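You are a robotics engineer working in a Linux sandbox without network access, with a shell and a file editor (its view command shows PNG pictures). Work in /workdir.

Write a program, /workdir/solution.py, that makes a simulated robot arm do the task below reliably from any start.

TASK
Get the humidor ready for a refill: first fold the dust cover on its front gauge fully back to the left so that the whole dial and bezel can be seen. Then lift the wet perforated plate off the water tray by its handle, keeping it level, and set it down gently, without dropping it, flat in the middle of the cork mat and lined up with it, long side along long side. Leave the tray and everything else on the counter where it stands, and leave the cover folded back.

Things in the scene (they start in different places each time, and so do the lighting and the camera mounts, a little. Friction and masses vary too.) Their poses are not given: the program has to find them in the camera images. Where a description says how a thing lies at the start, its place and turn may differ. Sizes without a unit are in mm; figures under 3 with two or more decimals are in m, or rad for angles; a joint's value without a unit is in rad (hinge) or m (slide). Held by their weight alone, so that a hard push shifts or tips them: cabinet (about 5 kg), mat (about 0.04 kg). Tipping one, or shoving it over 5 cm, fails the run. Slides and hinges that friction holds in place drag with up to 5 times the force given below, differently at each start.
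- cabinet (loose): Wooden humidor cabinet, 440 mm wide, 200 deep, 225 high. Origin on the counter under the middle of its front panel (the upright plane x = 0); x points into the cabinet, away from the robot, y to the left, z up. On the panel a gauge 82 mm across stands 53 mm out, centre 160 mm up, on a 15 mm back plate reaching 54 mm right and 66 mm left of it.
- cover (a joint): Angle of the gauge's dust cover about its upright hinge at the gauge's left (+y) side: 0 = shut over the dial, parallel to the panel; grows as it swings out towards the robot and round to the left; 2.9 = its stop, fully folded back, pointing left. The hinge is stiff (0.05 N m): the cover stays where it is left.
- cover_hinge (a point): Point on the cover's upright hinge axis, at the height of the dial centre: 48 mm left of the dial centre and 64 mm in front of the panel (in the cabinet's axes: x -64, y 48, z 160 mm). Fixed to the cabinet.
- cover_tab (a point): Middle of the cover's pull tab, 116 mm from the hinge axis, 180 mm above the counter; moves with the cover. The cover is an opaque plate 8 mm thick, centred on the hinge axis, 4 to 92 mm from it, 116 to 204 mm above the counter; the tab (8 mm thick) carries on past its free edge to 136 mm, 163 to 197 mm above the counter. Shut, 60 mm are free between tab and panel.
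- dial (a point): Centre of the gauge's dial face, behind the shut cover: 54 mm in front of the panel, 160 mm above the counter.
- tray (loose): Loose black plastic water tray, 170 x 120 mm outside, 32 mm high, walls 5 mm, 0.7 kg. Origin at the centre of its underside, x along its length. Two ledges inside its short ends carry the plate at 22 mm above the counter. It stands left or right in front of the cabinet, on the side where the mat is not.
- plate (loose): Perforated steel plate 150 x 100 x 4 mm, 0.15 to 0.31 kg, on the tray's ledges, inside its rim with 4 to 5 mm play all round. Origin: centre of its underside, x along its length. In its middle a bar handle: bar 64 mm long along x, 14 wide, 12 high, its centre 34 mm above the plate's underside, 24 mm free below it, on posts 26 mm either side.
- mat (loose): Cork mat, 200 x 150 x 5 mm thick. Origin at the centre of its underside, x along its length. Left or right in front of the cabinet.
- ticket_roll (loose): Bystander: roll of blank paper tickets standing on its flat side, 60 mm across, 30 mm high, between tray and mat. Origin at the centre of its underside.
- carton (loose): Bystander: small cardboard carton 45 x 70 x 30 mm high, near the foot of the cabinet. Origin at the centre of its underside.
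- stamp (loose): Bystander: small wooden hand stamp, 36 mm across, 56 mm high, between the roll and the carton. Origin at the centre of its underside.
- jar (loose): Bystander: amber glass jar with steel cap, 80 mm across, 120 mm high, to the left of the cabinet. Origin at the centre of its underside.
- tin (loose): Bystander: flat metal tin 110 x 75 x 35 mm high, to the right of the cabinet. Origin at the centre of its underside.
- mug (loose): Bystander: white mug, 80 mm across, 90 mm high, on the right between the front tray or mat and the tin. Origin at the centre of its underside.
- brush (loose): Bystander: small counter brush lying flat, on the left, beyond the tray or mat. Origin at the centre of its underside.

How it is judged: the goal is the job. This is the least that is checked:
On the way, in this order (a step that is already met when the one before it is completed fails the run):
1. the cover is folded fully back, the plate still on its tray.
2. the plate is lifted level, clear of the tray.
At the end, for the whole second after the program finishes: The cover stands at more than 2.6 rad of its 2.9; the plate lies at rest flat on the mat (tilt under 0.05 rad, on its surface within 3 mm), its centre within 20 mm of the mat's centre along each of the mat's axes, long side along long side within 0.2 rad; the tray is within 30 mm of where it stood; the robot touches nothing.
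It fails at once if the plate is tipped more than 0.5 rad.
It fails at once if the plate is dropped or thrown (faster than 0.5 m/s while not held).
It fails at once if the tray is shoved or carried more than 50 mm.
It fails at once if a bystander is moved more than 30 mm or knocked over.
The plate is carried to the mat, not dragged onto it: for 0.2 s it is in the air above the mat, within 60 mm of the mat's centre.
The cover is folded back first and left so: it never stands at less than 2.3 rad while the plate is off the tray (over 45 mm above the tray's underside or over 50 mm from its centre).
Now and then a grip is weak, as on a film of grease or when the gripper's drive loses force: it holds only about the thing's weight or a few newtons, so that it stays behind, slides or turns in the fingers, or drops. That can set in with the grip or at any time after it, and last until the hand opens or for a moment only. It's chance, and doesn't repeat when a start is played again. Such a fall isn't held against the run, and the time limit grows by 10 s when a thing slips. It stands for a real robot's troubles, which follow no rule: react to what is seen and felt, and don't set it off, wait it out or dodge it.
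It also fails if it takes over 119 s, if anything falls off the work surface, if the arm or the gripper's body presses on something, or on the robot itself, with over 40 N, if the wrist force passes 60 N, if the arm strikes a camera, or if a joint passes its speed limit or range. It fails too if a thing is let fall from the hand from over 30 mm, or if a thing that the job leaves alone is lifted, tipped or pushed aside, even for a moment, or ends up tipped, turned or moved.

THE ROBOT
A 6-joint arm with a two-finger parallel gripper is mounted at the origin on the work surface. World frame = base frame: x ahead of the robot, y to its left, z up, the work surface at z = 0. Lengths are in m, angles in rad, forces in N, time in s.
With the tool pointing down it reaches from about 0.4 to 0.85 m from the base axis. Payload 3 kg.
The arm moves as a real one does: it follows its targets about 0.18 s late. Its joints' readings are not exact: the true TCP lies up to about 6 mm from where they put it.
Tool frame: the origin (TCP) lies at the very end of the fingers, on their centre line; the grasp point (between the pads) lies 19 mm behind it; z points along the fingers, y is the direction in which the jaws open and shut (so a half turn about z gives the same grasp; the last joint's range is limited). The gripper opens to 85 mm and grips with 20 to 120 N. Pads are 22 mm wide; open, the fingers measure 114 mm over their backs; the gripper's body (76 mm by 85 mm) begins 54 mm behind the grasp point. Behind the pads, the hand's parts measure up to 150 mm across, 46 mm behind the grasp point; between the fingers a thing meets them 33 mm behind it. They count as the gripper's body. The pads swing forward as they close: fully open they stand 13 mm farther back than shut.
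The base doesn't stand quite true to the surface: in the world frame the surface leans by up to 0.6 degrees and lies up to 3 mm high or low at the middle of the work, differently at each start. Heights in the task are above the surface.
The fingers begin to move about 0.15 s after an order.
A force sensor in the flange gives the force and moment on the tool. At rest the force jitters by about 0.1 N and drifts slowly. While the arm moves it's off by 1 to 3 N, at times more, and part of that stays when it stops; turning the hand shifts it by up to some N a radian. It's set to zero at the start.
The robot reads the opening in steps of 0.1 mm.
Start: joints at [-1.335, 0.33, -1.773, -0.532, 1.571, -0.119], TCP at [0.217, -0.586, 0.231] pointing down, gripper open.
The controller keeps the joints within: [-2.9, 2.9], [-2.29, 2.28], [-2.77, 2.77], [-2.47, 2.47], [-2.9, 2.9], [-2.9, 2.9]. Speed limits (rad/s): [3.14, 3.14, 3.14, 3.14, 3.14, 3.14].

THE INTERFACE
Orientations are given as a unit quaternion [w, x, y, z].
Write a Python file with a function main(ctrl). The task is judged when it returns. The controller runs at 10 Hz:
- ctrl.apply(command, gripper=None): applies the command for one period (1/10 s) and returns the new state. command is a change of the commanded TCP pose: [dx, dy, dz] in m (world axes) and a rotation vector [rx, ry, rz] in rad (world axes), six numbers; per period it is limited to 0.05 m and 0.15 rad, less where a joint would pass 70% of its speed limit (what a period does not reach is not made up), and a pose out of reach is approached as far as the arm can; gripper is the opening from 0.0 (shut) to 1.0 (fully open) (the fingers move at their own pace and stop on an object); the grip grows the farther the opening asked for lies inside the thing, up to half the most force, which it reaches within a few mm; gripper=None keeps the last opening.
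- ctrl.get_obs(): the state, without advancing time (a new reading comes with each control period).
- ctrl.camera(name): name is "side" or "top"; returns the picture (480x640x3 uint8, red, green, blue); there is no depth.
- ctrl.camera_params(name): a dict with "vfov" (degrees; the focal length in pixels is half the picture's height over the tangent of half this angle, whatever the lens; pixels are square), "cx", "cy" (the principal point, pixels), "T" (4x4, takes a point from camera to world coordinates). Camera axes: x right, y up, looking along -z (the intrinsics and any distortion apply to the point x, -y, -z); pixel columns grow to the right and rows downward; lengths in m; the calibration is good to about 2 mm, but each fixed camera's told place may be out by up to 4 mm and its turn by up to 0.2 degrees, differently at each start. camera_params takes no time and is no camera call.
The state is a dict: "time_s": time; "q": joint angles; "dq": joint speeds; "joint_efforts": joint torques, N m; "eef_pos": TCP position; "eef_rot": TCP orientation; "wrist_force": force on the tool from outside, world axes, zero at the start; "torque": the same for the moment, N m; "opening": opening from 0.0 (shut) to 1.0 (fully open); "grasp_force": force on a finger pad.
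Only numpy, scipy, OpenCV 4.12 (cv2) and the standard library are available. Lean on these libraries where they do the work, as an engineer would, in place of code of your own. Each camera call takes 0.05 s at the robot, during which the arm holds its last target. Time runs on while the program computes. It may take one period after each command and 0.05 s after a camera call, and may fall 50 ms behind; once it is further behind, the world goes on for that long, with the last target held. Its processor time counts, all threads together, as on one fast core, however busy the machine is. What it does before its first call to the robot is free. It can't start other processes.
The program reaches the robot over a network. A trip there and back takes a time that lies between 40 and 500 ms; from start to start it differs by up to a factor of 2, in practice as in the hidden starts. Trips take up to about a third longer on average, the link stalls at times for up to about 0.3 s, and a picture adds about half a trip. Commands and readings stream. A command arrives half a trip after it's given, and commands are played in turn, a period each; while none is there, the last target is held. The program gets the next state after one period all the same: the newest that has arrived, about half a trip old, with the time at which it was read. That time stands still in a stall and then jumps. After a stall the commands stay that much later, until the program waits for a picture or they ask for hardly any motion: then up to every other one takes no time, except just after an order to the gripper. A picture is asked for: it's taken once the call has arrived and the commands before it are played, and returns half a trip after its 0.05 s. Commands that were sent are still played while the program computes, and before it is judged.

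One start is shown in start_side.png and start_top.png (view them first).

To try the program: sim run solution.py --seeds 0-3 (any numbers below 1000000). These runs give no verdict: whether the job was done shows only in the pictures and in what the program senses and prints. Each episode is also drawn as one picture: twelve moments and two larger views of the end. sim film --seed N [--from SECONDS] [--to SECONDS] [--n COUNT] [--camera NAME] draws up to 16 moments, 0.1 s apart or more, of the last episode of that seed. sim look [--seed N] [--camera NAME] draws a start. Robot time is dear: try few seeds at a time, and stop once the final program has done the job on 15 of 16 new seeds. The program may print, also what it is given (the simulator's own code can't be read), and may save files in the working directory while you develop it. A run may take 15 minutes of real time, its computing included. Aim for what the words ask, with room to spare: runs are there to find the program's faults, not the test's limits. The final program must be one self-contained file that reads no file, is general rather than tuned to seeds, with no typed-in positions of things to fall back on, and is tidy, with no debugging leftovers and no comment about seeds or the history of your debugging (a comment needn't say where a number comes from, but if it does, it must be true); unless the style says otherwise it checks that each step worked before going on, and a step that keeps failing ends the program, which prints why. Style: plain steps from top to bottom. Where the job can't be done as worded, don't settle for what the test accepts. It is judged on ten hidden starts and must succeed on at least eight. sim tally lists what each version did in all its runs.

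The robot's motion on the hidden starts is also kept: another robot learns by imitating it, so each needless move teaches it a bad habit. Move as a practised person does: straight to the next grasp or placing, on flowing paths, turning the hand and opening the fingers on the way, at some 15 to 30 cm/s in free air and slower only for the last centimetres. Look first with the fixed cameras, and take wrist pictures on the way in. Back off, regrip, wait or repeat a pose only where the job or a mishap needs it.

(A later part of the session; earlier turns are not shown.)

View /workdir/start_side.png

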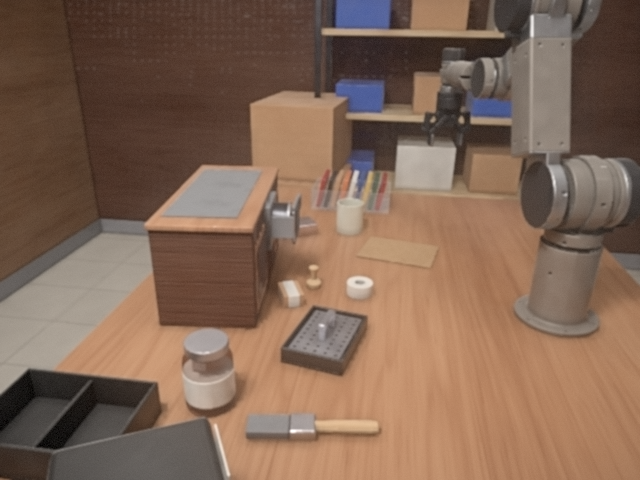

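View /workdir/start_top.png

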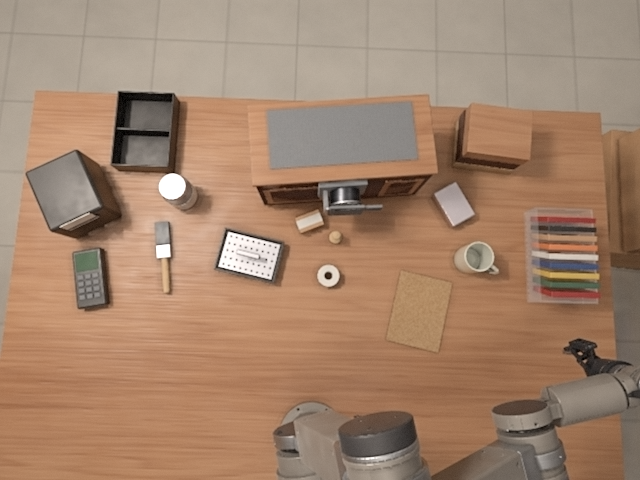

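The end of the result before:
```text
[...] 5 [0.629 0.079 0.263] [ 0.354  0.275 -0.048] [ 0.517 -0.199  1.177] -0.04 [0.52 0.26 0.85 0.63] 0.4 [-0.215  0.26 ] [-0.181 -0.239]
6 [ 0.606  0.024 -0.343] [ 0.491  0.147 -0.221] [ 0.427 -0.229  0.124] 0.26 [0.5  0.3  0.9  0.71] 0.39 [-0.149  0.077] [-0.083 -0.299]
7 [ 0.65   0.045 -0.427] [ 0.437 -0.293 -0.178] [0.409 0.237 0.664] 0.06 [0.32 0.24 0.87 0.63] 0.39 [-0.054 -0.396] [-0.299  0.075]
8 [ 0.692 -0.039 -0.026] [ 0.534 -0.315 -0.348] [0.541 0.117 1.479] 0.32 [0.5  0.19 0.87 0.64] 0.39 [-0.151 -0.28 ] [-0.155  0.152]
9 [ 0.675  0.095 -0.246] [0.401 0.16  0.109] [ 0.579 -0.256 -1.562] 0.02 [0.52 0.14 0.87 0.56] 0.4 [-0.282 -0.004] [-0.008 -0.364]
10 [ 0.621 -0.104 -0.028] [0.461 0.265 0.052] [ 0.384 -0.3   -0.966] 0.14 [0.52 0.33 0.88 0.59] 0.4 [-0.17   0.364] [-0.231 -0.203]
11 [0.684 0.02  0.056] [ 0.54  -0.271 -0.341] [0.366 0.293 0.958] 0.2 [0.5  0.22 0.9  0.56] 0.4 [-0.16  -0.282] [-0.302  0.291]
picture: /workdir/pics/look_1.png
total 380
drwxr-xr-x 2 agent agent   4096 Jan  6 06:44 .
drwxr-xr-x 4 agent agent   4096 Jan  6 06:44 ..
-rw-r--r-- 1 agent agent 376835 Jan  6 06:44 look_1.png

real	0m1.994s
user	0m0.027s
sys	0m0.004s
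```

```bash
cd /workdir; mkdir -p looks; for s in $(seq 100 179); do f=$(sim look --seed $s --camera top | awk '{print $2}'); mv $f looks/$s.png; done
python3 - <<'E'
from util import *
from scipy.spatial.transform import Rotation as R
P=[load(i)['top'][0] for i in range(12)]
p=dict(P[0]);T=np.eye(4);T[:3,3]=np.mean([q['T'][:3,3] for q in P],0);T[:3,:3]=R.from_matrix([q['T'][:3,:3] for q in P]).mean().as_matrix();p['T']=T
print([(round(q['cx'],1),round(q['cy'],1)) for q in P])
for s in range(100,180):
    im=cv2.imread(f'looks/{s}.png')[...,::-1].copy();assert im.shape==(480,640,3)
    pickle.dump({'top':(p,im)},open(f'data/g{s}.pkl','wb'))
E
python3 tv.py 100 180
```

```text
[(323.0, 239.0), (323.0, 239.0), (323.0, 239.0), (323.0, 239.0), (323.0, 239.0), (323.0, 239.0), (323.0, 239.0), (323.0, 239.0), (323.0, 239.0), (323.0, 239.0), (323.0, 239.0), (323.0, 239.0)]
100 [ 0.66   0.097 -0.424] [ 0.405 -0.287  0.075] [0.451 0.29  0.642] 0.32 [0.36 0.19 0.74 0.81] 0.37 [-0.075 -0.454] [-0.27  0.09]
101 [ 0.622 -0.08  -0.454] [ 0.379 -0.212 -0.041] [0.461 0.29  0.129] 0.06 [0.45 0.26 0.8  0.51] 0.36 [-0.16  -0.225] [-0.307  0.261]
102 [0.685 0.13  0.136] [ 0.561 -0.205  0.189] [0.379 0.241 0.308] 0.22 [0.38 0.11 0.77 0.6 ] 0.36 [-0.168 -0.315] [-0.287  0.152]
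103 [0.62  0.098 0.01 ] [ 0.376 -0.241 -0.033] [0.348 0.302 0.215] 0.28 [0.48 0.1  0.74 0.68] 0.36 [-0.247 -0.336] [-0.27   0.207]
104 [ 0.7   -0.004 -0.233] [0.587 0.196 0.154] [ 0.416 -0.208  0.795] 0.1 [0.47 0.24 0.75 0.44] 0.35 [-0.156  0.168] [-0.229 -0.264]
105 [ 0.623 -0.016  0.072] [ 0.418  0.313 -0.183] [ 0.409 -0.318 -0.808] 0.06 [0.41 0.21 0.84 0.62] 0.36 [-0.181  0.343] [-0.235 -0.286]
106 [ 0.683 -0.025 -0.09 ] [ 0.449 -0.285  0.322] [ 0.452  0.19  -1.115] 0.32 [0.51 0.22 0.85 0.63] 0.36 [-0.209 -0.28 ] [-0.249  0.193]
107 [ 0.692 -0.004 -0.261] [ 0.402  0.315 -0.329] [ 0.427 -0.254  1.157] 0.14 [0.56 0.32 0.82 0.52] 0.36 [-0.362  0.233] [-0.192 -0.31 ]
108 [ 0.687  0.119 -0.232] [ 0.541  0.247 -0.036] [ 0.547 -0.265  0.634] 0.04 [0.2  0.34 0.88 0.56] 0.36 [-0.172  0.091] [-0.048 -0.406]
109 [ 0.693 -0.024  0.074] [ 0.487 -0.327  0.136] [ 0.398  0.307 -0.819] 0.16 [0.51 0.29 0.77 0.47] 0.36 [-0.228 -0.287] [-0.27   0.352]
110 [ 0.621  0.118 -0.076] [ 0.456  0.26  -0.32 ] [ 0.54  -0.176 -0.452] 0.02 [0.47 0.12 0.86 0.58] 0.36 [-0.175  0.13 ] [-0.059 -0.299]
111 [ 0.644  0.033 -0.139] [ 0.473 -0.273 -0.296] [ 0.411  0.22  -1.004] 0.2 [0.49 0.13 0.88 0.53] 0.36 [-0.126 -0.327] [-0.256  0.153]
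112 [0.699 0.082 0.03 ] [0.437 0.242 0.358] [ 0.469 -0.22  -0.706] 0.02 [0.35 0.15 0.73 0.59] 0.36 [-0.257  0.167] [-0.238 -0.296]
113 [ 0.682 -0.047 -0.01 ] [ 0.44  -0.18  -0.144] [0.472 0.29  0.574] 0.12 [0.5  0.22 0.71 0.49] 0.35 [-0.24  -0.136] [-0.213  0.334]
114 [ 0.591 -0.054  0.057] [ 0.359 -0.211  0.031] [ 0.406  0.344 -1.022] 0.16 [0.5  0.31 0.76 0.79] 0.35 [-0.24  -0.144] [-0.162  0.408]
115 [0.658 0.065 0.109] [ 0.495  0.29  -0.006] [ 0.412 -0.25   0.666] -0.08 [0.37 0.09 0.72 0.56] 0.35 [-0.138  0.241] [-0.279 -0.286]
116 [ 0.641 -0.078  0.044] [0.457 0.141 0.334] [ 0.381 -0.372 -0.718] 0.16 [0.46 0.1  0.79 0.46] 0.36 [-0.173  0.227] [-0.272 -0.283]
117 [ 0.623 -0.006  0.148] [ 0.532 -0.329 -0.34 ] [ 0.372  0.224 -0.018] 0.12 [0.45 0.27 0.88 0.67] 0.36 [-0.137 -0.305] [-0.215  0.265]
118 [ 0.642  0.054 -0.256] [0.472 0.191 0.111] [ 0.514 -0.306 -1.542] 0.16 [0.53 0.35 0.86 0.64] 0.36 [-0.199  0.089] [-0.033 -0.381]
119 [ 0.699 -0.051  0.078] [ 0.309 -0.307 -0.188] [ 0.436  0.151 -0.858] 0.2 [0.52 0.3  0.78 0.54] 0.36 [-0.408 -0.225] [-0.246  0.222]
120 [ 0.707 -0.049  0.216] [ 0.494 -0.155 -0.092] [0.451 0.146 0.144] 0.2 [0.41 0.14 0.86 0.52] 0.36 [-0.231 -0.058] [-0.209  0.246]
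121 [ 0.603  0.036 -0.083] [0.404 0.291 0.325] [ 0.396 -0.297  1.373] 0.18 [0.43 0.09 0.84 0.7 ] 0.36 [-0.219  0.237] [-0.179 -0.349]
122 [ 0.741 -0.004  0.001] [ 0.538 -0.22   0.084] [ 0.386  0.246 -0.258] 0.3 [0.28 0.12 0.73 0.6 ] 0.36 [-0.203 -0.216] [-0.355  0.25 ]
123 [ 0.694  0.002 -0.019] [0.522 0.234 0.229] [ 0.53  -0.297  0.541] -0.02 [0.39 0.3  0.85 0.57] 0.36 [-0.176  0.229] [-0.158 -0.302]
124 [ 0.662 -0.029 -0.372] [ 0.415 -0.308  0.356] [0.481 0.287 0.091] 0.2 [0.47 0.1  0.74 0.64] 0.36 [-0.129 -0.35 ] [-0.283  0.228]
125 [ 0.597 -0.101  0.134] [ 0.374 -0.311 -0.205] [ 0.545  0.344 -0.2  ] -0.02 [0.5  0.22 0.83 0.64] 0.36 [-0.249 -0.178] [0.008 0.448]
126 [ 0.68   0.129 -0.068] [ 0.458 -0.116 -0.273] [ 0.335  0.304 -0.29 ] 0.02 [0.38 0.09 0.91 0.59] 0.36 [-0.205 -0.259] [-0.357  0.151]
127 [ 0.608 -0.018  0.547] [0.373 0.326 0.332] [ 0.412 -0.197 -0.942] 0.06 [0.33 0.19 0.89 0.66] 0.36 [-0.022  0.416] [-0.261 -0.051]
128 [ 0.636  0.115 -0.121] [0.425 0.257 0.236] [ 0.53  -0.212 -0.184] -0.02 [0.46 0.11 0.78 0.53] 0.36 [-0.227  0.116] [-0.066 -0.338]
129 [ 0.604 -0.062 -0.236] [ 0.495  0.223 -0.339] [ 0.364 -0.256  1.13 ] 0.26 [0.5  0.3  0.88 0.75] 0.36 [-0.172  0.252] [-0.188 -0.245]
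130 [ 0.639 -0.102 -0.097] [ 0.426 -0.315  0.108] [ 0.492  0.249 -0.305] 0.26 [0.48 0.13 0.87 0.67] 0.36 [-0.191 -0.233] [-0.18   0.335]
131 [ 0.709 -0.02  -0.024] [0.386 0.261 0.191] [ 0.472 -0.172  0.372] 0.0 [0.51 0.1  0.86 0.48] 0.36 [-0.329  0.273] [-0.233 -0.159]
132 [ 0.612 -0.086  0.239] [ 0.392 -0.33  -0.178] [ 0.386  0.294 -1.205] 0.22 [0.5  0.32 0.79 0.73] 0.37 [-0.272 -0.185] [-0.13   0.423]
133 [ 0.636  0.023 -0.14 ] [ 0.383 -0.179 -0.169] [ 0.509  0.328 -1.188] 0.2 [0.45 0.22 0.85 0.46] 0.36 [-0.222 -0.235] [-0.168  0.285]
134 [ 0.682  0.028 -0.029] [ 0.371  0.371 -0.306] [ 0.41  -0.111 -0.565] 0.06 [0.47 0.31 0.82 0.46] 0.36 [-0.321  0.334] [-0.268 -0.147]
135 [ 0.67  -0.058  0.268] [ 0.414 -0.21  -0.269] [ 0.523  0.336 -1.122] 0.02 [0.44 0.31 0.86 0.52] 0.36 [-0.288 -0.079] [-0.039  0.418]
136 [ 0.625 -0.101 -0.519] [ 0.423 -0.138 -0.239] [ 0.531  0.253 -0.01 ] 0.28 [0.47 0.1  0.81 0.69] 0.37 [-0.157 -0.133] [-0.257  0.26 ]
137 [ 0.592  0.06  -0.082] [ 0.447 -0.246  0.205] [0.335 0.24  0.094] 0.1 [0.36 0.12 0.76 0.59] 0.36 [-0.119 -0.317] [-0.271  0.158]
138 [ 0.701 -0.058 -0.097] [ 0.539 -0.242 -0.208] [ 0.535  0.172 -0.481] 0.24 [0.47 0.09 0.83 0.62] 0.36 [-0.143 -0.199] [-0.187  0.213]
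139 [0.651 0.074 0.282] [ 0.326  0.315 -0.258] [ 0.535 -0.225 -0.098] 0.28 [0.39 0.17 0.75 0.63] 0.36 [-0.245  0.322] [-0.195 -0.255]
140 [ 0.6   -0.091  0.113] [ 0.424 -0.176 -0.355] [0.547 0.277 0.913] 0.14 [0.4  0.21 0.87 0.68] 0.37 [-0.184 -0.065] [-0.011  0.372]
141 [ 0.653 -0.011 -0.107] [ 0.5   -0.326 -0.311] [0.358 0.263 0.453] 0.18 [0.35 0.18 0.74 0.51] 0.36 [-0.118 -0.33 ] [-0.323  0.241]
142 [0.617 0.044 0.309] [ 0.412  0.304 -0.21 ] [ 0.433 -0.201  0.518] 0.24 [0.48 0.29 0.89 0.49] 0.37 [-0.116  0.31 ] [-0.25  -0.177]
143 [ 0.597 -0.051 -0.146] [ 0.489  0.303 -0.118] [ 0.364 -0.28   1.192] 0.2 [0.44 0.18 0.77 0.6 ] 0.37 [-0.159  0.335] [-0.198 -0.26 ]
144 [ 0.633 -0.082 -0.127] [ 0.418 -0.183 -0.202] [0.451 0.184 0.001] 0.02 [0.35 0.23 0.79 0.5 ] 0.37 [-0.201 -0.128] [-0.214  0.241]
145 [ 0.595 -0.116 -0.293] [ 0.399 -0.337 -0.125] [0.571 0.243 1.529] 0.3 [0.48 0.34 0.87 0.7 ] 0.37 [-0.124 -0.268] [-0.127  0.336]
146 [ 0.692 -0.076  0.039] [ 0.347 -0.325 -0.257] [ 0.488  0.237 -1.264] 0.24 [0.4  0.12 0.74 0.56] 0.38 [-0.354 -0.235] [-0.192  0.321]
147 [ 0.644  0.074 -0.187] [ 0.392  0.204 -0.333] [ 0.465 -0.178 -1.316] 0.2 [0.52 0.24 0.73 0.75] 0.37 [-0.272  0.081] [-0.129 -0.281]
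148 [0.679 0.075 0.026] [0.371 0.259 0.331] [ 0.439 -0.214 -1.292] 0.04 [0.38 0.37 0.84 0.49] 0.37 [-0.303  0.193] [-0.248 -0.283]
149 [ 0.689 -0.076 -0.179] [0.456 0.25  0.338] [ 0.426 -0.352  0.274] 0.06 [0.46 0.21 0.76 0.56] 0.37 [-0.288  0.28 ] [-0.21  -0.318]
150 [ 0.615  0.065 -0.261] [ 0.555 -0.295  0.293] [0.426 0.346 0.823] 0.18 [0.45 0.2  0.86 0.66] 0.37 [ 0.035 -0.363] [-0.255  0.223]
151 [ 0.626  0.071 -0.131] [0.417 0.275 0.052] [ 0.449 -0.267  0.114] 0.06 [0.39 0.15 0.74 0.52] 0.37 [-0.233  0.175] [-0.131 -0.358]
152 [0.65  0.067 0.062] [0.425 0.188 0.18 ] [ 0.469 -0.259 -1.056] 0.14 [0.44 0.17 0.87 0.64] 0.37 [-0.217  0.135] [-0.202 -0.314]
153 [0.719 0.023 0.02 ] [ 0.433  0.31  -0.308] [ 0.364 -0.301 -1.038] 0.1 [0.46 0.18 0.78 0.43] 0.36 [-0.28   0.292] [-0.361 -0.318]
154 [ 0.677 -0.03   0.226] [0.396 0.333 0.224] [ 0.508 -0.211 -0.512] 0.28 [0.51 0.32 0.76 0.62] 0.37 [-0.193  0.416] [-0.206 -0.139]
155 [0.705 0.095 0.002] [ 0.41  -0.234 -0.302] [ 0.542  0.149 -0.281] 0.04 [0.44 0.29 0.89 0.48] 0.37 [-0.295 -0.328] [-0.163  0.054]
156 [ 0.634 -0.084 -0.269] [ 0.435  0.179 -0.275] [ 0.367 -0.264 -0.521] 0.02 [0.47 0.32 0.87 0.5 ] 0.37 [-0.262  0.2  ] [-0.21  -0.245]
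157 [0.602 0.104 0.125] [ 0.388  0.192 -0.03 ] [ 0.515 -0.337  0.138] 0.08 [0.48 0.21 0.9  0.53] 0.36 [-0.201  0.114] [-0.141 -0.427]
158 [ 0.693 -0.078  0.152] [ 0.458  0.491 -0.158] [0.437 0.225 1.386] 0.2 [0.47 0.06 0.83 0.61] 0.37 [-0.146  0.598] [-0.207  0.338]
159 [ 0.587 -0.014  0.288] [ 0.464 -0.191 -0.228] [0.424 0.278 1.017] 0.28 [0.44 0.22 0.85 0.83] 0.36 [-0.168 -0.135] [-0.073  0.326]
160 [ 0.656 -0.023  0.011] [ 0.425  0.222 -0.189] [ 0.475 -0.319  0.218] 0.14 [0.44 0.21 0.76 0.58] 0.36 [-0.228  0.248] [-0.184 -0.294]
161 [ 0.581  0.025 -0.26 ] [ 0.361 -0.306  0.284] [0.475 0.161 1.025] 0.16 [0.49 0.22 0.87 0.79] 0.36 [-0.127 -0.376] [-0.137  0.105]
162 [ 0.679  0.077 -0.084] [ 0.418 -0.32  -0.201] [0.449 0.235 1.391] -0.06 [0.45 0.25 0.88 0.45] 0.36 [-0.227 -0.417] [-0.243  0.139]
163 [ 0.665 -0.06  -0.191] [ 0.474 -0.31  -0.018] [0.475 0.16  0.543] -0.02 [0.38 0.17 0.71 0.48] 0.36 [-0.14  -0.282] [-0.229  0.18 ]
164 [ 0.692 -0.027  0.067] [ 0.501  0.317 -0.329] [ 0.465 -0.188 -0.025] 0.0 [0.5  0.32 0.87 0.48] 0.36 [-0.168  0.356] [-0.237 -0.145]
165 [ 0.695 -0.024  0.097] [ 0.441 -0.216  0.13 ] [ 0.532  0.32  -1.071] 0.28 [0.45 0.23 0.72 0.57] 0.36 [-0.272 -0.167] [-0.129  0.358]
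166 [ 0.72  -0.072 -0.029] [ 0.507 -0.337  0.01 ] [ 0.591  0.171 -1.288] 0.26 [0.33 0.18 0.85 0.63] 0.36 [-0.205 -0.272] [-0.136  0.239]
167 [0.577 0.102 0.405] [0.333 0.328 0.025] [ 0.408 -0.211 -0.994] 0.22 [0.42 0.09 0.75 0.64] 0.36 [-0.135  0.304] [-0.279 -0.221]
168 [ 0.631 -0.034  0.247] [ 0.471 -0.135 -0.342] [0.511 0.37  0.149] 0.18 [0.48 0.32 0.87 0.77] 0.36 [-0.18  -0.059] [-0.019  0.421]
169 [ 0.708  0.106 -0.004] [0.538 0.145 0.04 ] [ 0.396 -0.187  0.047] 0.02 [0.41 0.3  0.87 0.42] 0.35 [-0.17   0.038] [-0.311 -0.295]
170 [ 0.609 -0.009 -0.125] [ 0.386 -0.227 -0.309] [ 0.436  0.185 -1.532] 0.04 [0.44 0.1  0.85 0.56] 0.35 [-0.194 -0.244] [-0.196  0.171]
171 [ 0.645 -0.044 -0.29 ] [ 0.353 -0.284  0.047] [ 0.546  0.102 -0.726] 0.28 [0.38 0.17 0.83 0.6 ] 0.36 [-0.212 -0.313] [-0.137  0.112]
172 [ 0.642  0.135 -0.171] [ 0.568 -0.254  0.162] [ 0.396  0.223 -0.325] 0.1 [0.51 0.21 0.86 0.67] 0.35 [-0.008 -0.396] [-0.258  0.044]
173 [0.64  0.092 0.206] [0.342 0.294 0.301] [ 0.539 -0.241 -1.132] 0.08 [0.45 0.27 0.81 0.47] 0.35 [-0.25   0.259] [-0.166 -0.305]
174 [ 0.614  0.155 -0.14 ] [ 0.473  0.275 -0.321] [ 0.532 -0.261 -1.117] 0.0 [0.38 0.36 0.85 0.6 ] 0.36 [-0.157  0.099] [-0.024 -0.424]
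175 [ 0.614  0.01  -0.005] [0.428 0.257 0.316] [ 0.421 -0.208  1.54 ] 0.0 [0.32 0.25 0.88 0.61] 0.36 [-0.187  0.246] [-0.192 -0.219]
176 [0.62  0.057 0.022] [ 0.563  0.067 -0.92 ] [ 0.561 -0.26  -1.116] 0.24 [0.44 0.05 0.83 0.4 ] 0.37 [-0.057  0.011] [-0.066 -0.316]
177 [ 0.65  -0.13  -0.029] [ 0.521  0.113 -0.282] [ 0.324 -0.318 -1.302] 0.22 [0.39 0.09 0.79 0.64] 0.36 [-0.136  0.24 ] [-0.319 -0.197]
178 [ 0.647  0.004 -0.118] [ 0.485  0.323 -0.165] [ 0.399 -0.24   1.174] 0.02 [0.48 0.39 0.82 0.59] 0.36 [-0.198  0.297] [-0.218 -0.272]
179 [ 0.666  0.035 -0.259] [ 0.377 -0.154  0.062] [0.474 0.153 1.064] 0.26 [0.43 0.1  0.83 0.6 ] 0.36 [-0.231 -0.256] [-0.215  0.065]
```

```bash
cd /workdir; python3 -c "
from util import *
o=[]
for i in (158,176,115,177,108,161):
    p,im=load(i)['top']
    r=rect(p,im,.005,(.2,.8),(-.55,.55),.002)
    f=cv2.GaussianBlur(r.astype('f4'),(0,0),1)+1
    hue=(f[...,1]-f[...,2])/(f[...,0]-f[...,2]+5)
    h=np.clip((hue-np.median(hue))*1200+128,0,255).astype('u1')
    g=f.mean(2);hp=g-cv2.GaussianBlur(g,(0,0),2)
    s=(f[...,0]-f[...,2])/f[...,0]
    o.append(np.hstack([r,np.dstack([h]*3),np.dstack([np.clip((s-np.median(s))*1000+128,0,255).astype('u1')]*3)]))
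cv2.imwrite('a.png',np.vstack(o)[...,::-1])
"
```

View /workdir/a.png

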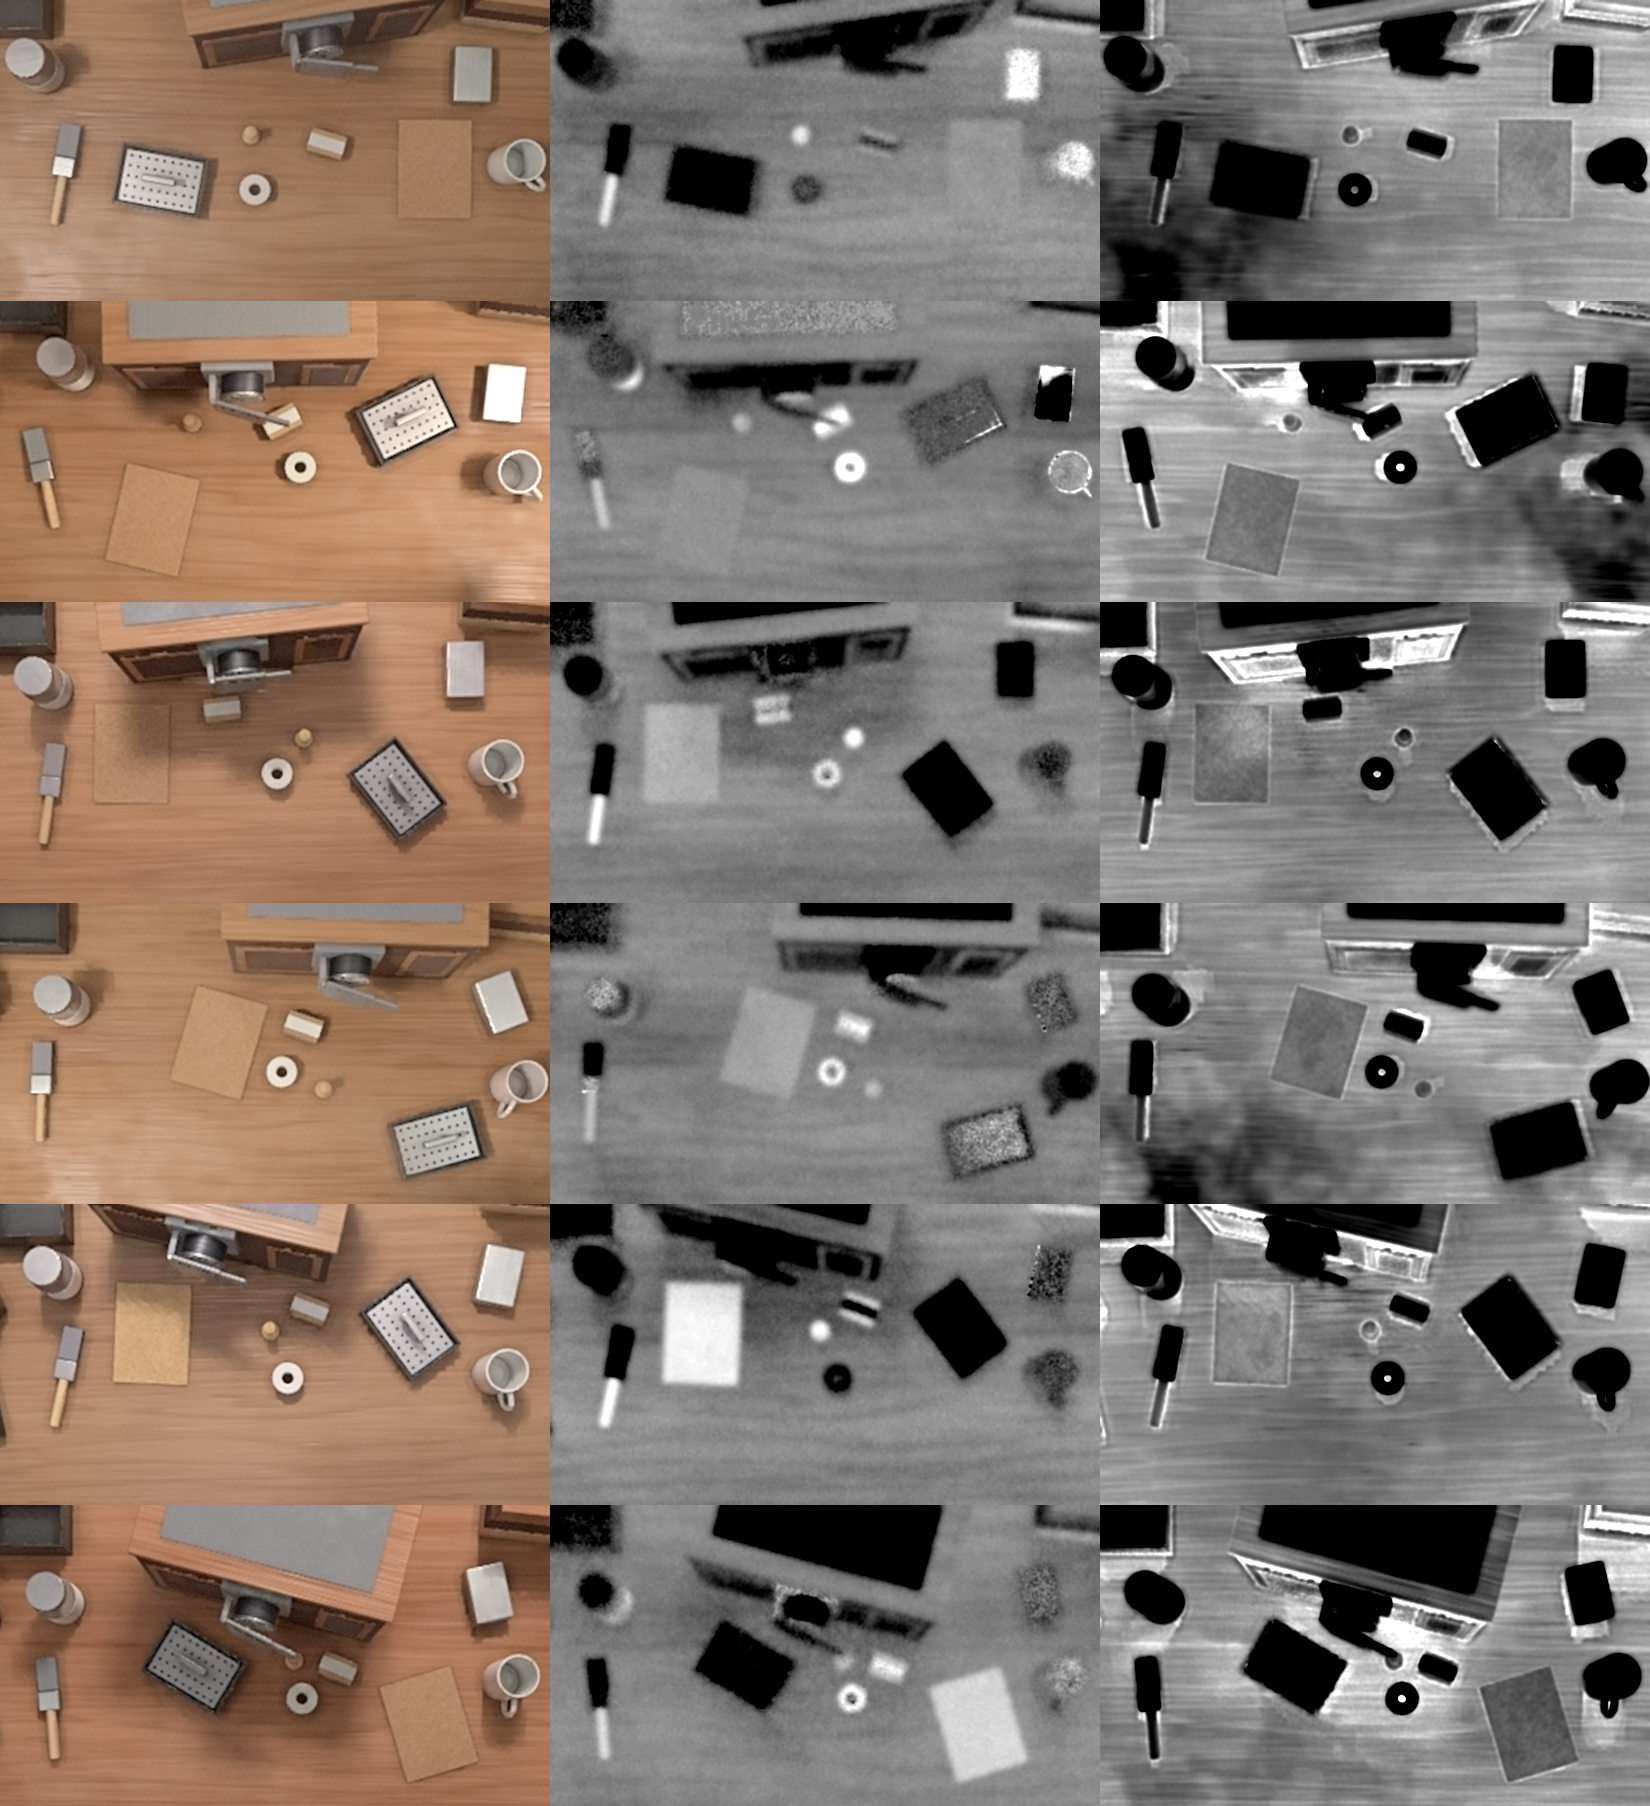

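```bash
cd /workdir; python3 -c "
from util import *
o=[]
for i in (158,176,115,177,108,7):
    p,im=load(i)['top']
    f=im.astype('f4');l=np.log(f.mean(2)+10)
    lb=cv2.GaussianBlur(np.log(f[...,2]+f[...,1]+20),(0,0),.7)
    ridge=cv2.morphologyEx(lb,cv2.MORPH_BLACKHAT,np.ones((5,5)))
    l=cv2.GaussianBlur(l,(0,0),.7)
    sp=np.minimum(np.abs(cv2.Sobel(l,-1,1,0,scale=1/8)),.02);sp=cv2.GaussianBlur(sp,(0,0),2)
    R=lambda a:rect(p,a,.005,(.2,.8),(-.55,.55),.002)
    U=lambda a:np.dstack([np.clip(R(a),0,255).astype('u1')]*3)
    o.append(np.hstack([R(im),U(ridge*2500),U(sp*16000)]))
cv2.imwrite('a.png',np.vstack(o)[...,::-1])
"
```

View /workdir/a.png

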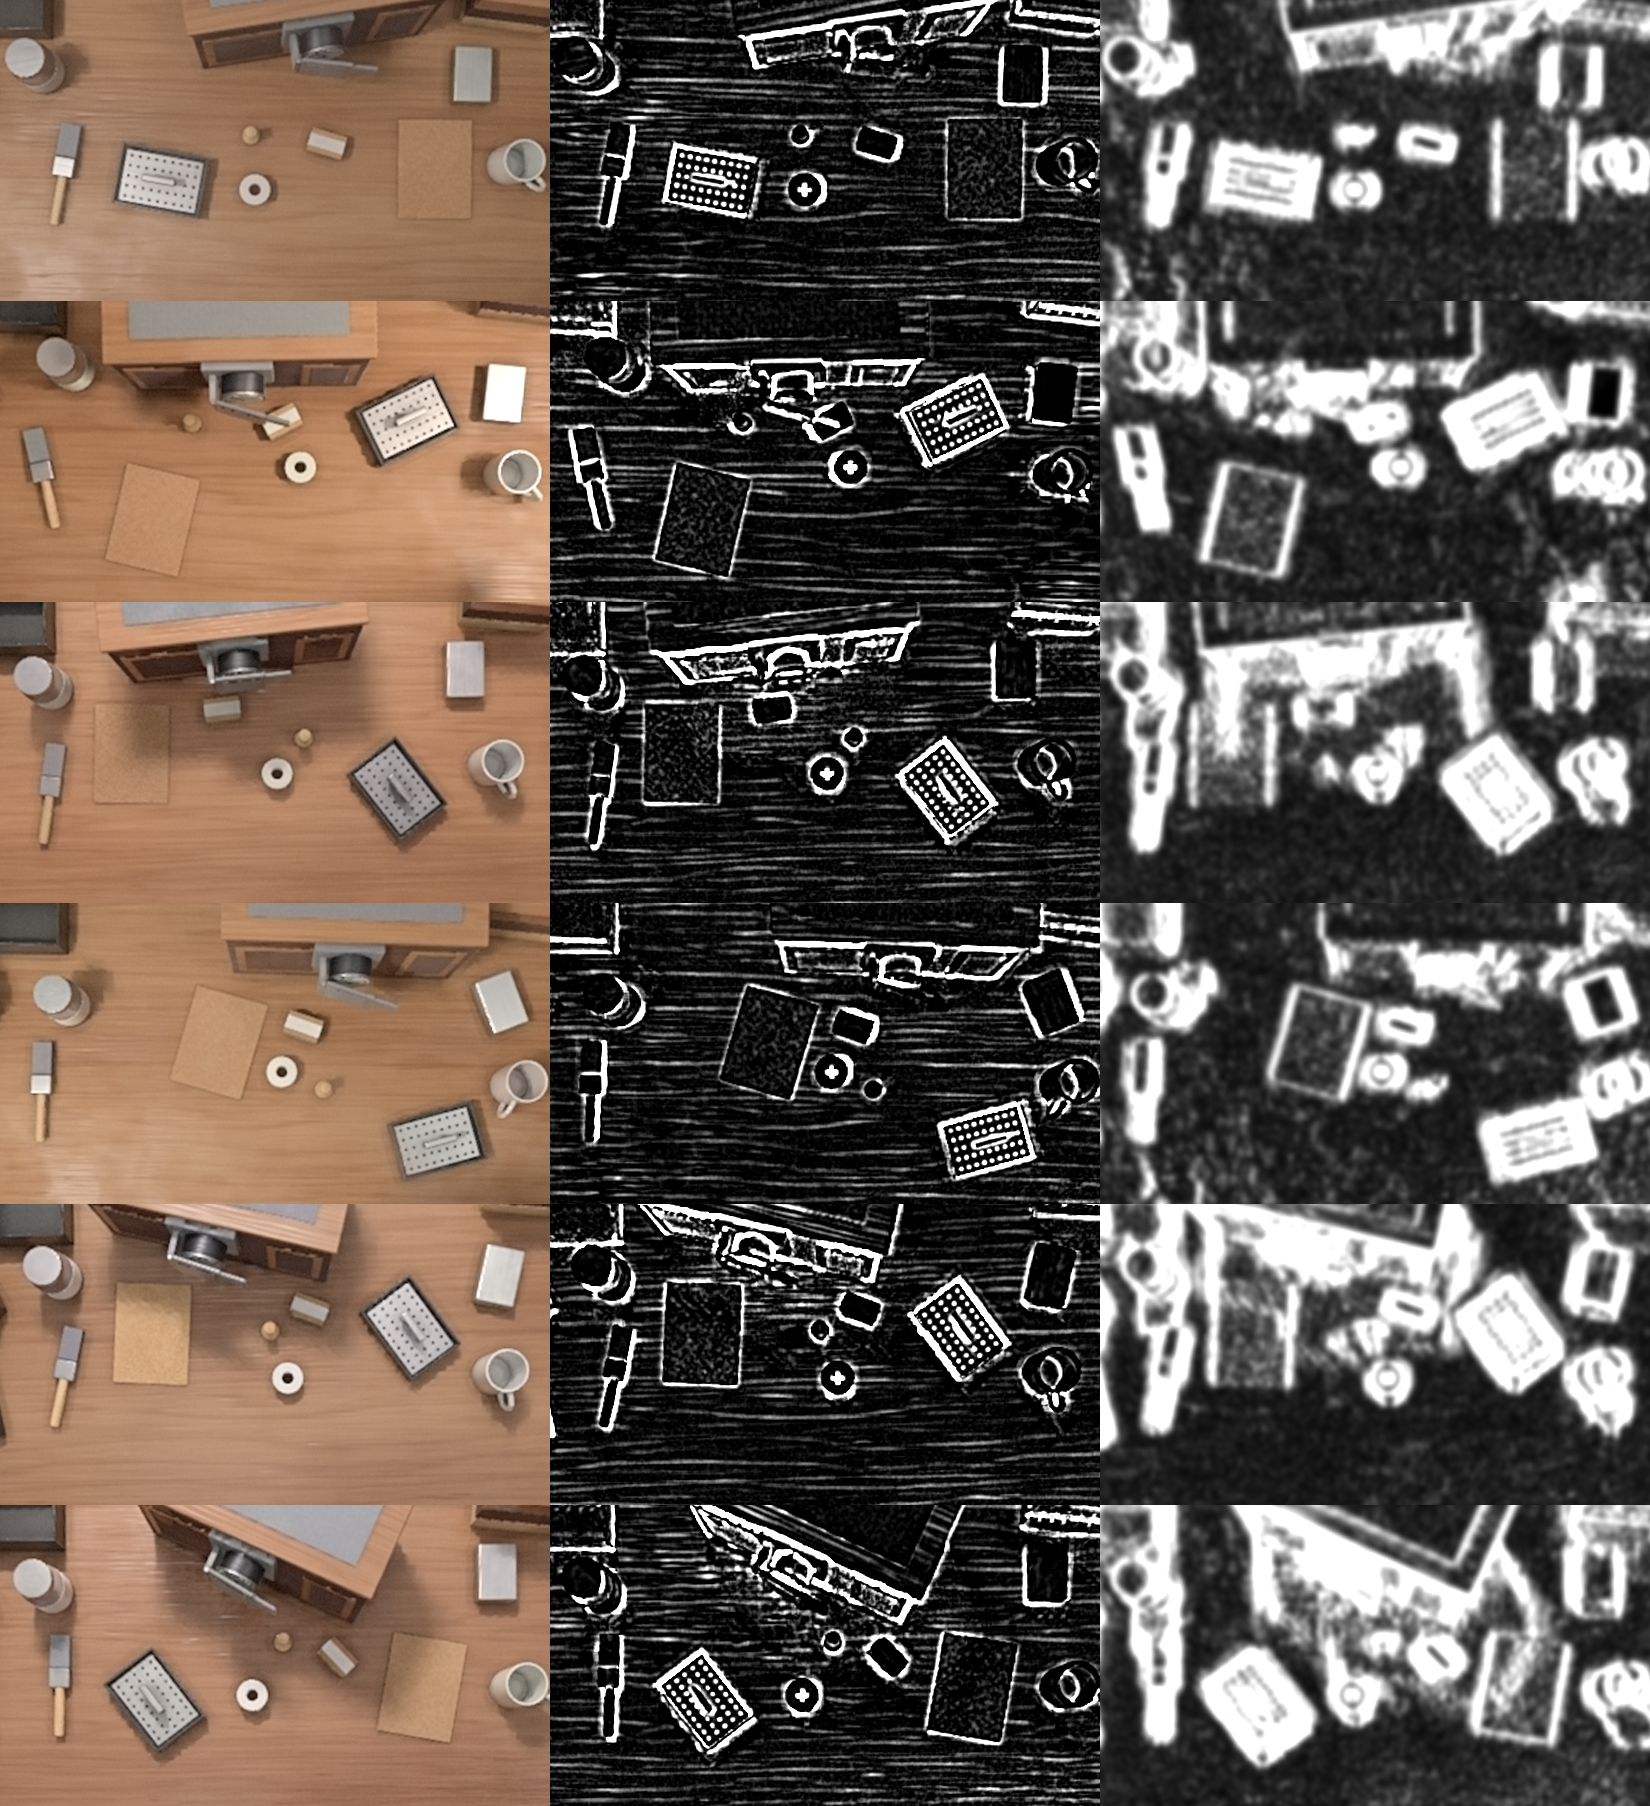

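```bash
cd /workdir; python3 - <<'E'
s=open('vis.py').read()
a=s.index("def search(");b=s.index("def cover_points")
s=s[:a]+'''def search(view, model, z, area, cell, yaws):
    xs, ys = (np.arange(*span, cell) for span in area)
    grid = np.stack(np.meshgrid(xs, ys, indexing="ij"), -1)
    flats = [view.sample(feature, grid, z) for feature, _, _ in model]
    half = int(max(np.linalg.norm(np.vstack(term[1:]), axis=1).max() for term in model) / cell) + 1
    best = (-np.inf, None)
    for yaw in yaws:
        scores = 0
        for flat, (_, on, off) in zip(flats, model):
            kernel = np.zeros((2 * half + 1,) * 2, np.float32)
            for points, sign in ((on, 1), (off, -1)):
                cells = np.rint(points @ turn(yaw).T / cell).astype(int) + half
                np.add.at(kernel, tuple(cells.T), sign / len(points))
            scores = scores + cv2.filter2D(flat, -1, kernel, borderType=cv2.BORDER_CONSTANT)
        _, score, _, (j, i) = cv2.minMaxLoc(scores)
        if score > best[0]:
            best = (score, np.array([xs[i], ys[j], yaw]))
    return best[1]

def match(view, model, z, pose):
    return sum(view.sample(feature, to_world(pose, on), z).mean() - view.sample(feature, to_world(pose, off), z).mean()
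               for feature, on, off in model)

def refine(view, model, z, pose):
    simplex = pose + np.vstack([np.zeros(3), np.diag([0.003, 0.003, 0.03])])
    fit = minimize(lambda p: -match(view, model, z, p), pose, method="Nelder-Mead",
                   options=dict(initial_simplex=simplex, xatol=3e-4, fatol=1e-3))
    return fit.x, -fit.fun

def find_cabinet(view):
    model = [(view.grey, outline(INLAY_SIZE, -0.002, -0.005, -0.010), outline(INLAY_SIZE, 0.002, 0.005, 0.010))]
    inlay = search(view, model, CABINET_TOP, BACK_AREA, 0.005, np.arange(-0.9, 0.9, 0.05))
    inlay, score = refine(view, model, CABINET_TOP, inlay)
    return np.append(to_world(inlay, (-INLAY_BEHIND_PANEL, 0)), inlay[2]), score

def find_mat(view, plate):
    model = [(view.seam, outline(MAT_SIZE, 0.001), outline(MAT_SIZE, -0.006, -0.010)),
             (view.cork, outline(MAT_SIZE, -0.004, -0.012), outline(MAT_SIZE, 0.004, 0.012))]
    area = (FRONT_AREA[0], (FRONT_AREA[1][0], 0.08) if plate[1] > 0 else (-0.08, FRONT_AREA[1][1]))
    return refine(view, model, MAT_TOP, search(view, model, MAT_TOP, area, 0.003, ANY_YAW))

def find_plate(view, z):
    model = [(view.holes, HOLES, HOLES + (0.008, 0.010))]
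    return refine(view, model, z, search(view, model, z, FRONT_AREA, 0.003, ANY_YAW))

'''+s[b:]
a=s.index("def outline(");b=s.index("def search(")
s=s[:a]+'''def outline(size, *margins):
    u, v = (np.linspace(-s / 2 + 0.008, s / 2 - 0.008, int(s / 0.005)) for s in size)
    points = []
    for margin in margins:
        a, b = np.array(size) / 2 + margin
        points += [(x, y) for x in u for y in (-b, b)] + [(x, y) for x in (-a, a) for y in v]
    return np.array(points)

'''+s[b:]
s=s.replace("BACK_AREA = ","ANY_YAW = np.arange(-np.pi / 2, np.pi / 2, 0.05)\nBACK_AREA = ").replace("((0.22, 0.85), (-0.58, 0.58))","((0.18, 0.78), (-0.54, 0.54))")
s=s.replace("        light =","""        shade = cv2.GaussianBlur(np.log(rgb[..., 1] + rgb[..., 2] + 20), (0, 0), 0.7)
        self.seam = np.tanh(cv2.morphologyEx(shade, cv2.MORPH_BLACKHAT, np.ones((5, 5))) / 0.06)
        light =""")
open('vis.py','w').write(s)
s=open('tv.py').read()
s=s.replace("mat,s2=find_mat(v);pl,s3=find_plate(v,.026)","pl,s3=find_plate(v,.026);mat,s2=find_mat(v,pl)").replace("for i in range(int(sys.argv[1]),int(sys.argv[2])):","res={}\nfor i in list(range(12))+list(range(100,180)):").replace("    print(i,","    res[i]=(cab,mat,pl,a,s1,s2,s3,s4)\n    if i in(0,7,108,158,176,115,177):print(i,")
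s+="pickle.dump(res,open('res.pkl','wb'));print(np.sort([r[4:] for r in res.values()],0)[:5].round(2),np.sort([r[3] for r in res.values()]).round(2),np.sort([r[1][2] for r in res.values()]).round(2))"
open('tv.py','w').write(s)
E
python3 tv.py
cat > exp1_body.py <<'E'

from scipy.ndimage import gaussian_filter1d
import pickle,os
LOG=[];PICS=[]
class Arm:
    def __init__(s,ctrl):
        s.ctrl=ctrl;s.obs=ctrl.get_obs();R=Rotation.from_quat(s.obs['eef_rot'],scalar_first=True).as_matrix()
        s.t=np.append(s.obs['eef_pos'],np.arctan2(R[1,0],R[0,0]));s.tag=''
    def step(s,t,g=None):
        d=t-s.t;s.obs=s.ctrl.apply([*d[:3],0,0,d[3]],g);s.t=np.array(t);LOG.append((s.tag,s.t.copy(),s.obs))
    def follow(s,way,g=None):
        P=np.array([s.t]+[w[:4] for w in way]);d=np.diff(P,axis=0)
        T=np.r_[0,np.cumsum(np.maximum(np.linalg.norm(d[:,:3],axis=1)/[w[4] for w in way],abs(d[:,3])/1.1)+1e-6)]
        t=np.arange(-.25,T[-1]+.35,.02)
        Q=gaussian_filter1d(np.stack([np.interp(t,T,c) for c in P.T],1),5,axis=0,mode='nearest',truncate=2.5)
        for q in Q[5::5]: s.step(q,g)
    def wait(s,n,g=None):
        for _ in range(n): s.step(s.t,g)
    def creep(s,d,dist,f,v=.001):
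        f0=s.obs['wrist_force']
        for _ in range(int(dist/v)):
            s.step(s.t+np.append(d,0)*v)
            if -(s.obs['wrist_force']-f0)@d>f: break
def snap(ctrl):
    PICS.append({n:(ctrl.camera_params(n),ctrl.camera(n)) for n in('top','side')})
def main(ctrl):
    v=View(ctrl,'top');cab,_=find_cabinet(v);pl,_=find_plate(v,.026);mat,_=find_mat(v,pl);a,_=find_cover(v,cab,np.arange(0,1,.02))
    arm=Arm(ctrl);R=.118
    P=lambda an:cover_points(cab,an,R,0.)
    arm.tag='go'
    e=P(a-.24)
    way=[(*e,.265,cab[2],.28),(*e,.175,cab[2],.15)]
    for an in np.linspace(a-.24,2.9-.13-.15,25)[1:]: way.append((*P(an),.175,cab[2]-.24*an/2.62,.18))
    arm.follow(way,0.);arm.wait(6)
    arm.tag='stop'
    d=np.append(turn(cab[2]-.24)@[1,0],0)
    arm.creep(d,.035,5,.0007);arm.wait(8);snap(ctrl)
    arm.tag='toplate'
    yaw=arm.t[3]+wrap_half(pl[2]-arm.t[3])
    arm.follow([(*(arm.t[:3]-.08*d),arm.t[3],.2),(*pl[:2],.12,yaw,.25)])
    arm.follow([(*pl[:2],.041,yaw,.1)],.55);arm.wait(4)
    arm.tag='close';arm.wait(10,0.);snap(ctrl)
    arm.tag='carry';y2=yaw+wrap_half(mat[2]-yaw)
    arm.follow([(*pl[:2],.1,yaw,.12),(.42,0,.1,(yaw+y2)/2,.25),(*mat[:2],.1,y2,.25),(*mat[:2],.038,y2,.1)]);arm.wait(5)
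    arm.tag='down';arm.creep(np.array([0,0,-1.]),.03,5,.0007);arm.wait(8)
    arm.tag='open';arm.wait(8,.5)
    arm.follow([(*mat[:2],.13,y2,.15)]);arm.wait(4);snap(ctrl)
    pickle.dump((LOG,PICS,cab,pl,mat,a),open('data/exp.pkl','wb'))
E
cat vis.py exp1_body.py > exp1.py; sim run exp1.py --seeds 3 --film
cat > pl.py <<'E'
import pickle,numpy as np,cv2
np.set_printoptions(suppress=True,linewidth=200)
L,P,*r=pickle.load(open('data/exp.pkl','rb'));print(r)
for tag,t,o in L: print(tag,'%.2f'%o['time_s'],(t[:3]*1e3).round(1),((o['eef_pos']-t[:3])*1e3).round(1),o['wrist_force'].round(1),o['torque'].round(2),'%.1f %.1f'%(o['opening']*85,o['grasp_force']))
cv2.imwrite('a.png',np.vstack([np.hstack([p[n][1] for n in p]) for p in P])[...,::-1])
E
python3 pl.py
```

```text
0 [ 0.665  0.024 -0.325] [0.384 0.23  0.25 ] [ 0.555 -0.328 -1.091] 0.26 [0.83 1.18 0.91 0.57] 0.56 [-0.332  0.105] [ 0.008 -0.369]
7 [ 0.649  0.044 -0.426] [ 0.436 -0.294 -0.175] [0.409 0.237 0.664] 0.06 [0.55 1.35 0.87 0.63] 0.56 [-0.054 -0.396] [-0.299  0.076]
108 [ 0.687  0.119 -0.23 ] [ 0.541  0.246 -0.044] [ 0.547 -0.265  0.634] 0.04 [0.39 1.3  0.88 0.56] 0.53 [-0.171  0.091] [-0.049 -0.406]
115 [0.658 0.065 0.109] [ 0.499  0.288 -0.011] [ 0.425 -0.24   0.669] -0.08 [0.65 0.95 0.84 0.56] 0.51 [-0.133  0.239] [-0.265 -0.278]
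158 [ 0.693 -0.078  0.152] [ 0.464 -0.319 -0.006] [0.437 0.225 1.387] 0.2 [0.76 0.75 0.83 0.61] 0.5 [-0.263 -0.204] [-0.207  0.338]
176 [0.62  0.057 0.021] [ 0.364  0.246 -0.23 ] [ 0.561 -0.26  -1.116] 0.24 [0.79 0.77 0.83 0.4 ] 0.5 [-0.252  0.194] [-0.065 -0.316]
177 [ 0.649 -0.132 -0.029] [ 0.522  0.113 -0.284] [ 0.324 -0.318 -1.302] 0.22 [0.73 0.94 0.79 0.65] 0.51 [-0.134  0.242] [-0.319 -0.195]
[[0.39 0.53 0.62 0.4 ]
 [0.54 0.66 0.64 0.41]
 [0.54 0.66 0.65 0.43]
 [0.55 0.71 0.68 0.44]
 [0.6  0.73 0.7  0.45]] [-0.08 -0.06 -0.04 -0.02 -0.02 -0.02 -0.02  0.    0.    0.    0.    0.
  0.02  0.02  0.02  0.02  0.02  0.02  0.02  0.02  0.02  0.02  0.04  0.04
  0.04  0.06  0.06  0.06  0.06  0.06  0.06  0.06  0.08  0.08  0.08  0.08
  0.1   0.1   0.12  0.12  0.12  0.14  0.14  0.14  0.14  0.14  0.16  0.16
  0.16  0.16  0.16  0.16  0.16  0.18  0.18  0.18  0.18  0.2   0.2   0.2
  0.2   0.2   0.2   0.2   0.2   0.22  0.22  0.22  0.22  0.24  0.24  0.24
  0.24  0.24  0.26  0.26  0.26  0.26  0.26  0.26  0.28  0.28  0.28  0.28
  0.28  0.28  0.28  0.3   0.3   0.32  0.32  0.36] [-0.36 -0.35 -0.34 -0.34 -0.34 -0.33 -0.33 -0.33 -0.33 -0.33 -0.32 -0.32
 -0.31 -0.31 -0.31 -0.3  -0.29 -0.28 -0.28 -0.28 -0.27 -0.26 -0.25 -0.25
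 -0.23 -0.23 -0.23 -0.23 -0.21 -0.21 -0.21 -0.2  -0.19 -0.18 -0.18 -0.18
 -0.18 -0.17 -0.16 -0.15 -0.13 -0.12 -0.12 -0.09 -0.05 -0.05 -0.05 -0.05
 -0.04 -0.04 -0.03 -0.02 -0.02 -0.01 -0.01  0.01  0.03  0.03  0.04  0.04
  0.05  0.05  0.05  0.09  0.09  0.1   0.1   0.11  0.13  0.14  0.15  0.16
  0.18  0.19  0.19  0.22  0.23  0.23  0.24  0.25  0.29  0.3   0.3   0.32
  0.32  0.33  0.33  0.33  0.33  0.33  0.35  0.36]
seed 3: stopped at 27.04 s: the force at the wrist passed 60 N (27.04 s, 0.57 s of it while the program computed)
  peaks (forces smoothed over 0.04 s; joint_speed as a share of its limit): {'wrist_N': 60.47, 'joint_speed': 0.21}
seed 3 drawn, picture: /workdir/pics/film_13_3.png
1 run
Traceback (most recent call last):
  File "/workdir/pl.py", line 3, in <module>
    L,P,*r=pickle.load(open('data/exp.pkl','rb'));print(r)
                       ~~~~^^^^^^^^^^^^^^^^^^^^^
FileNotFoundError: [Errno 2] No such file or directory: 'data/exp.pkl'
```

View /workdir/pics/film_13_3.png

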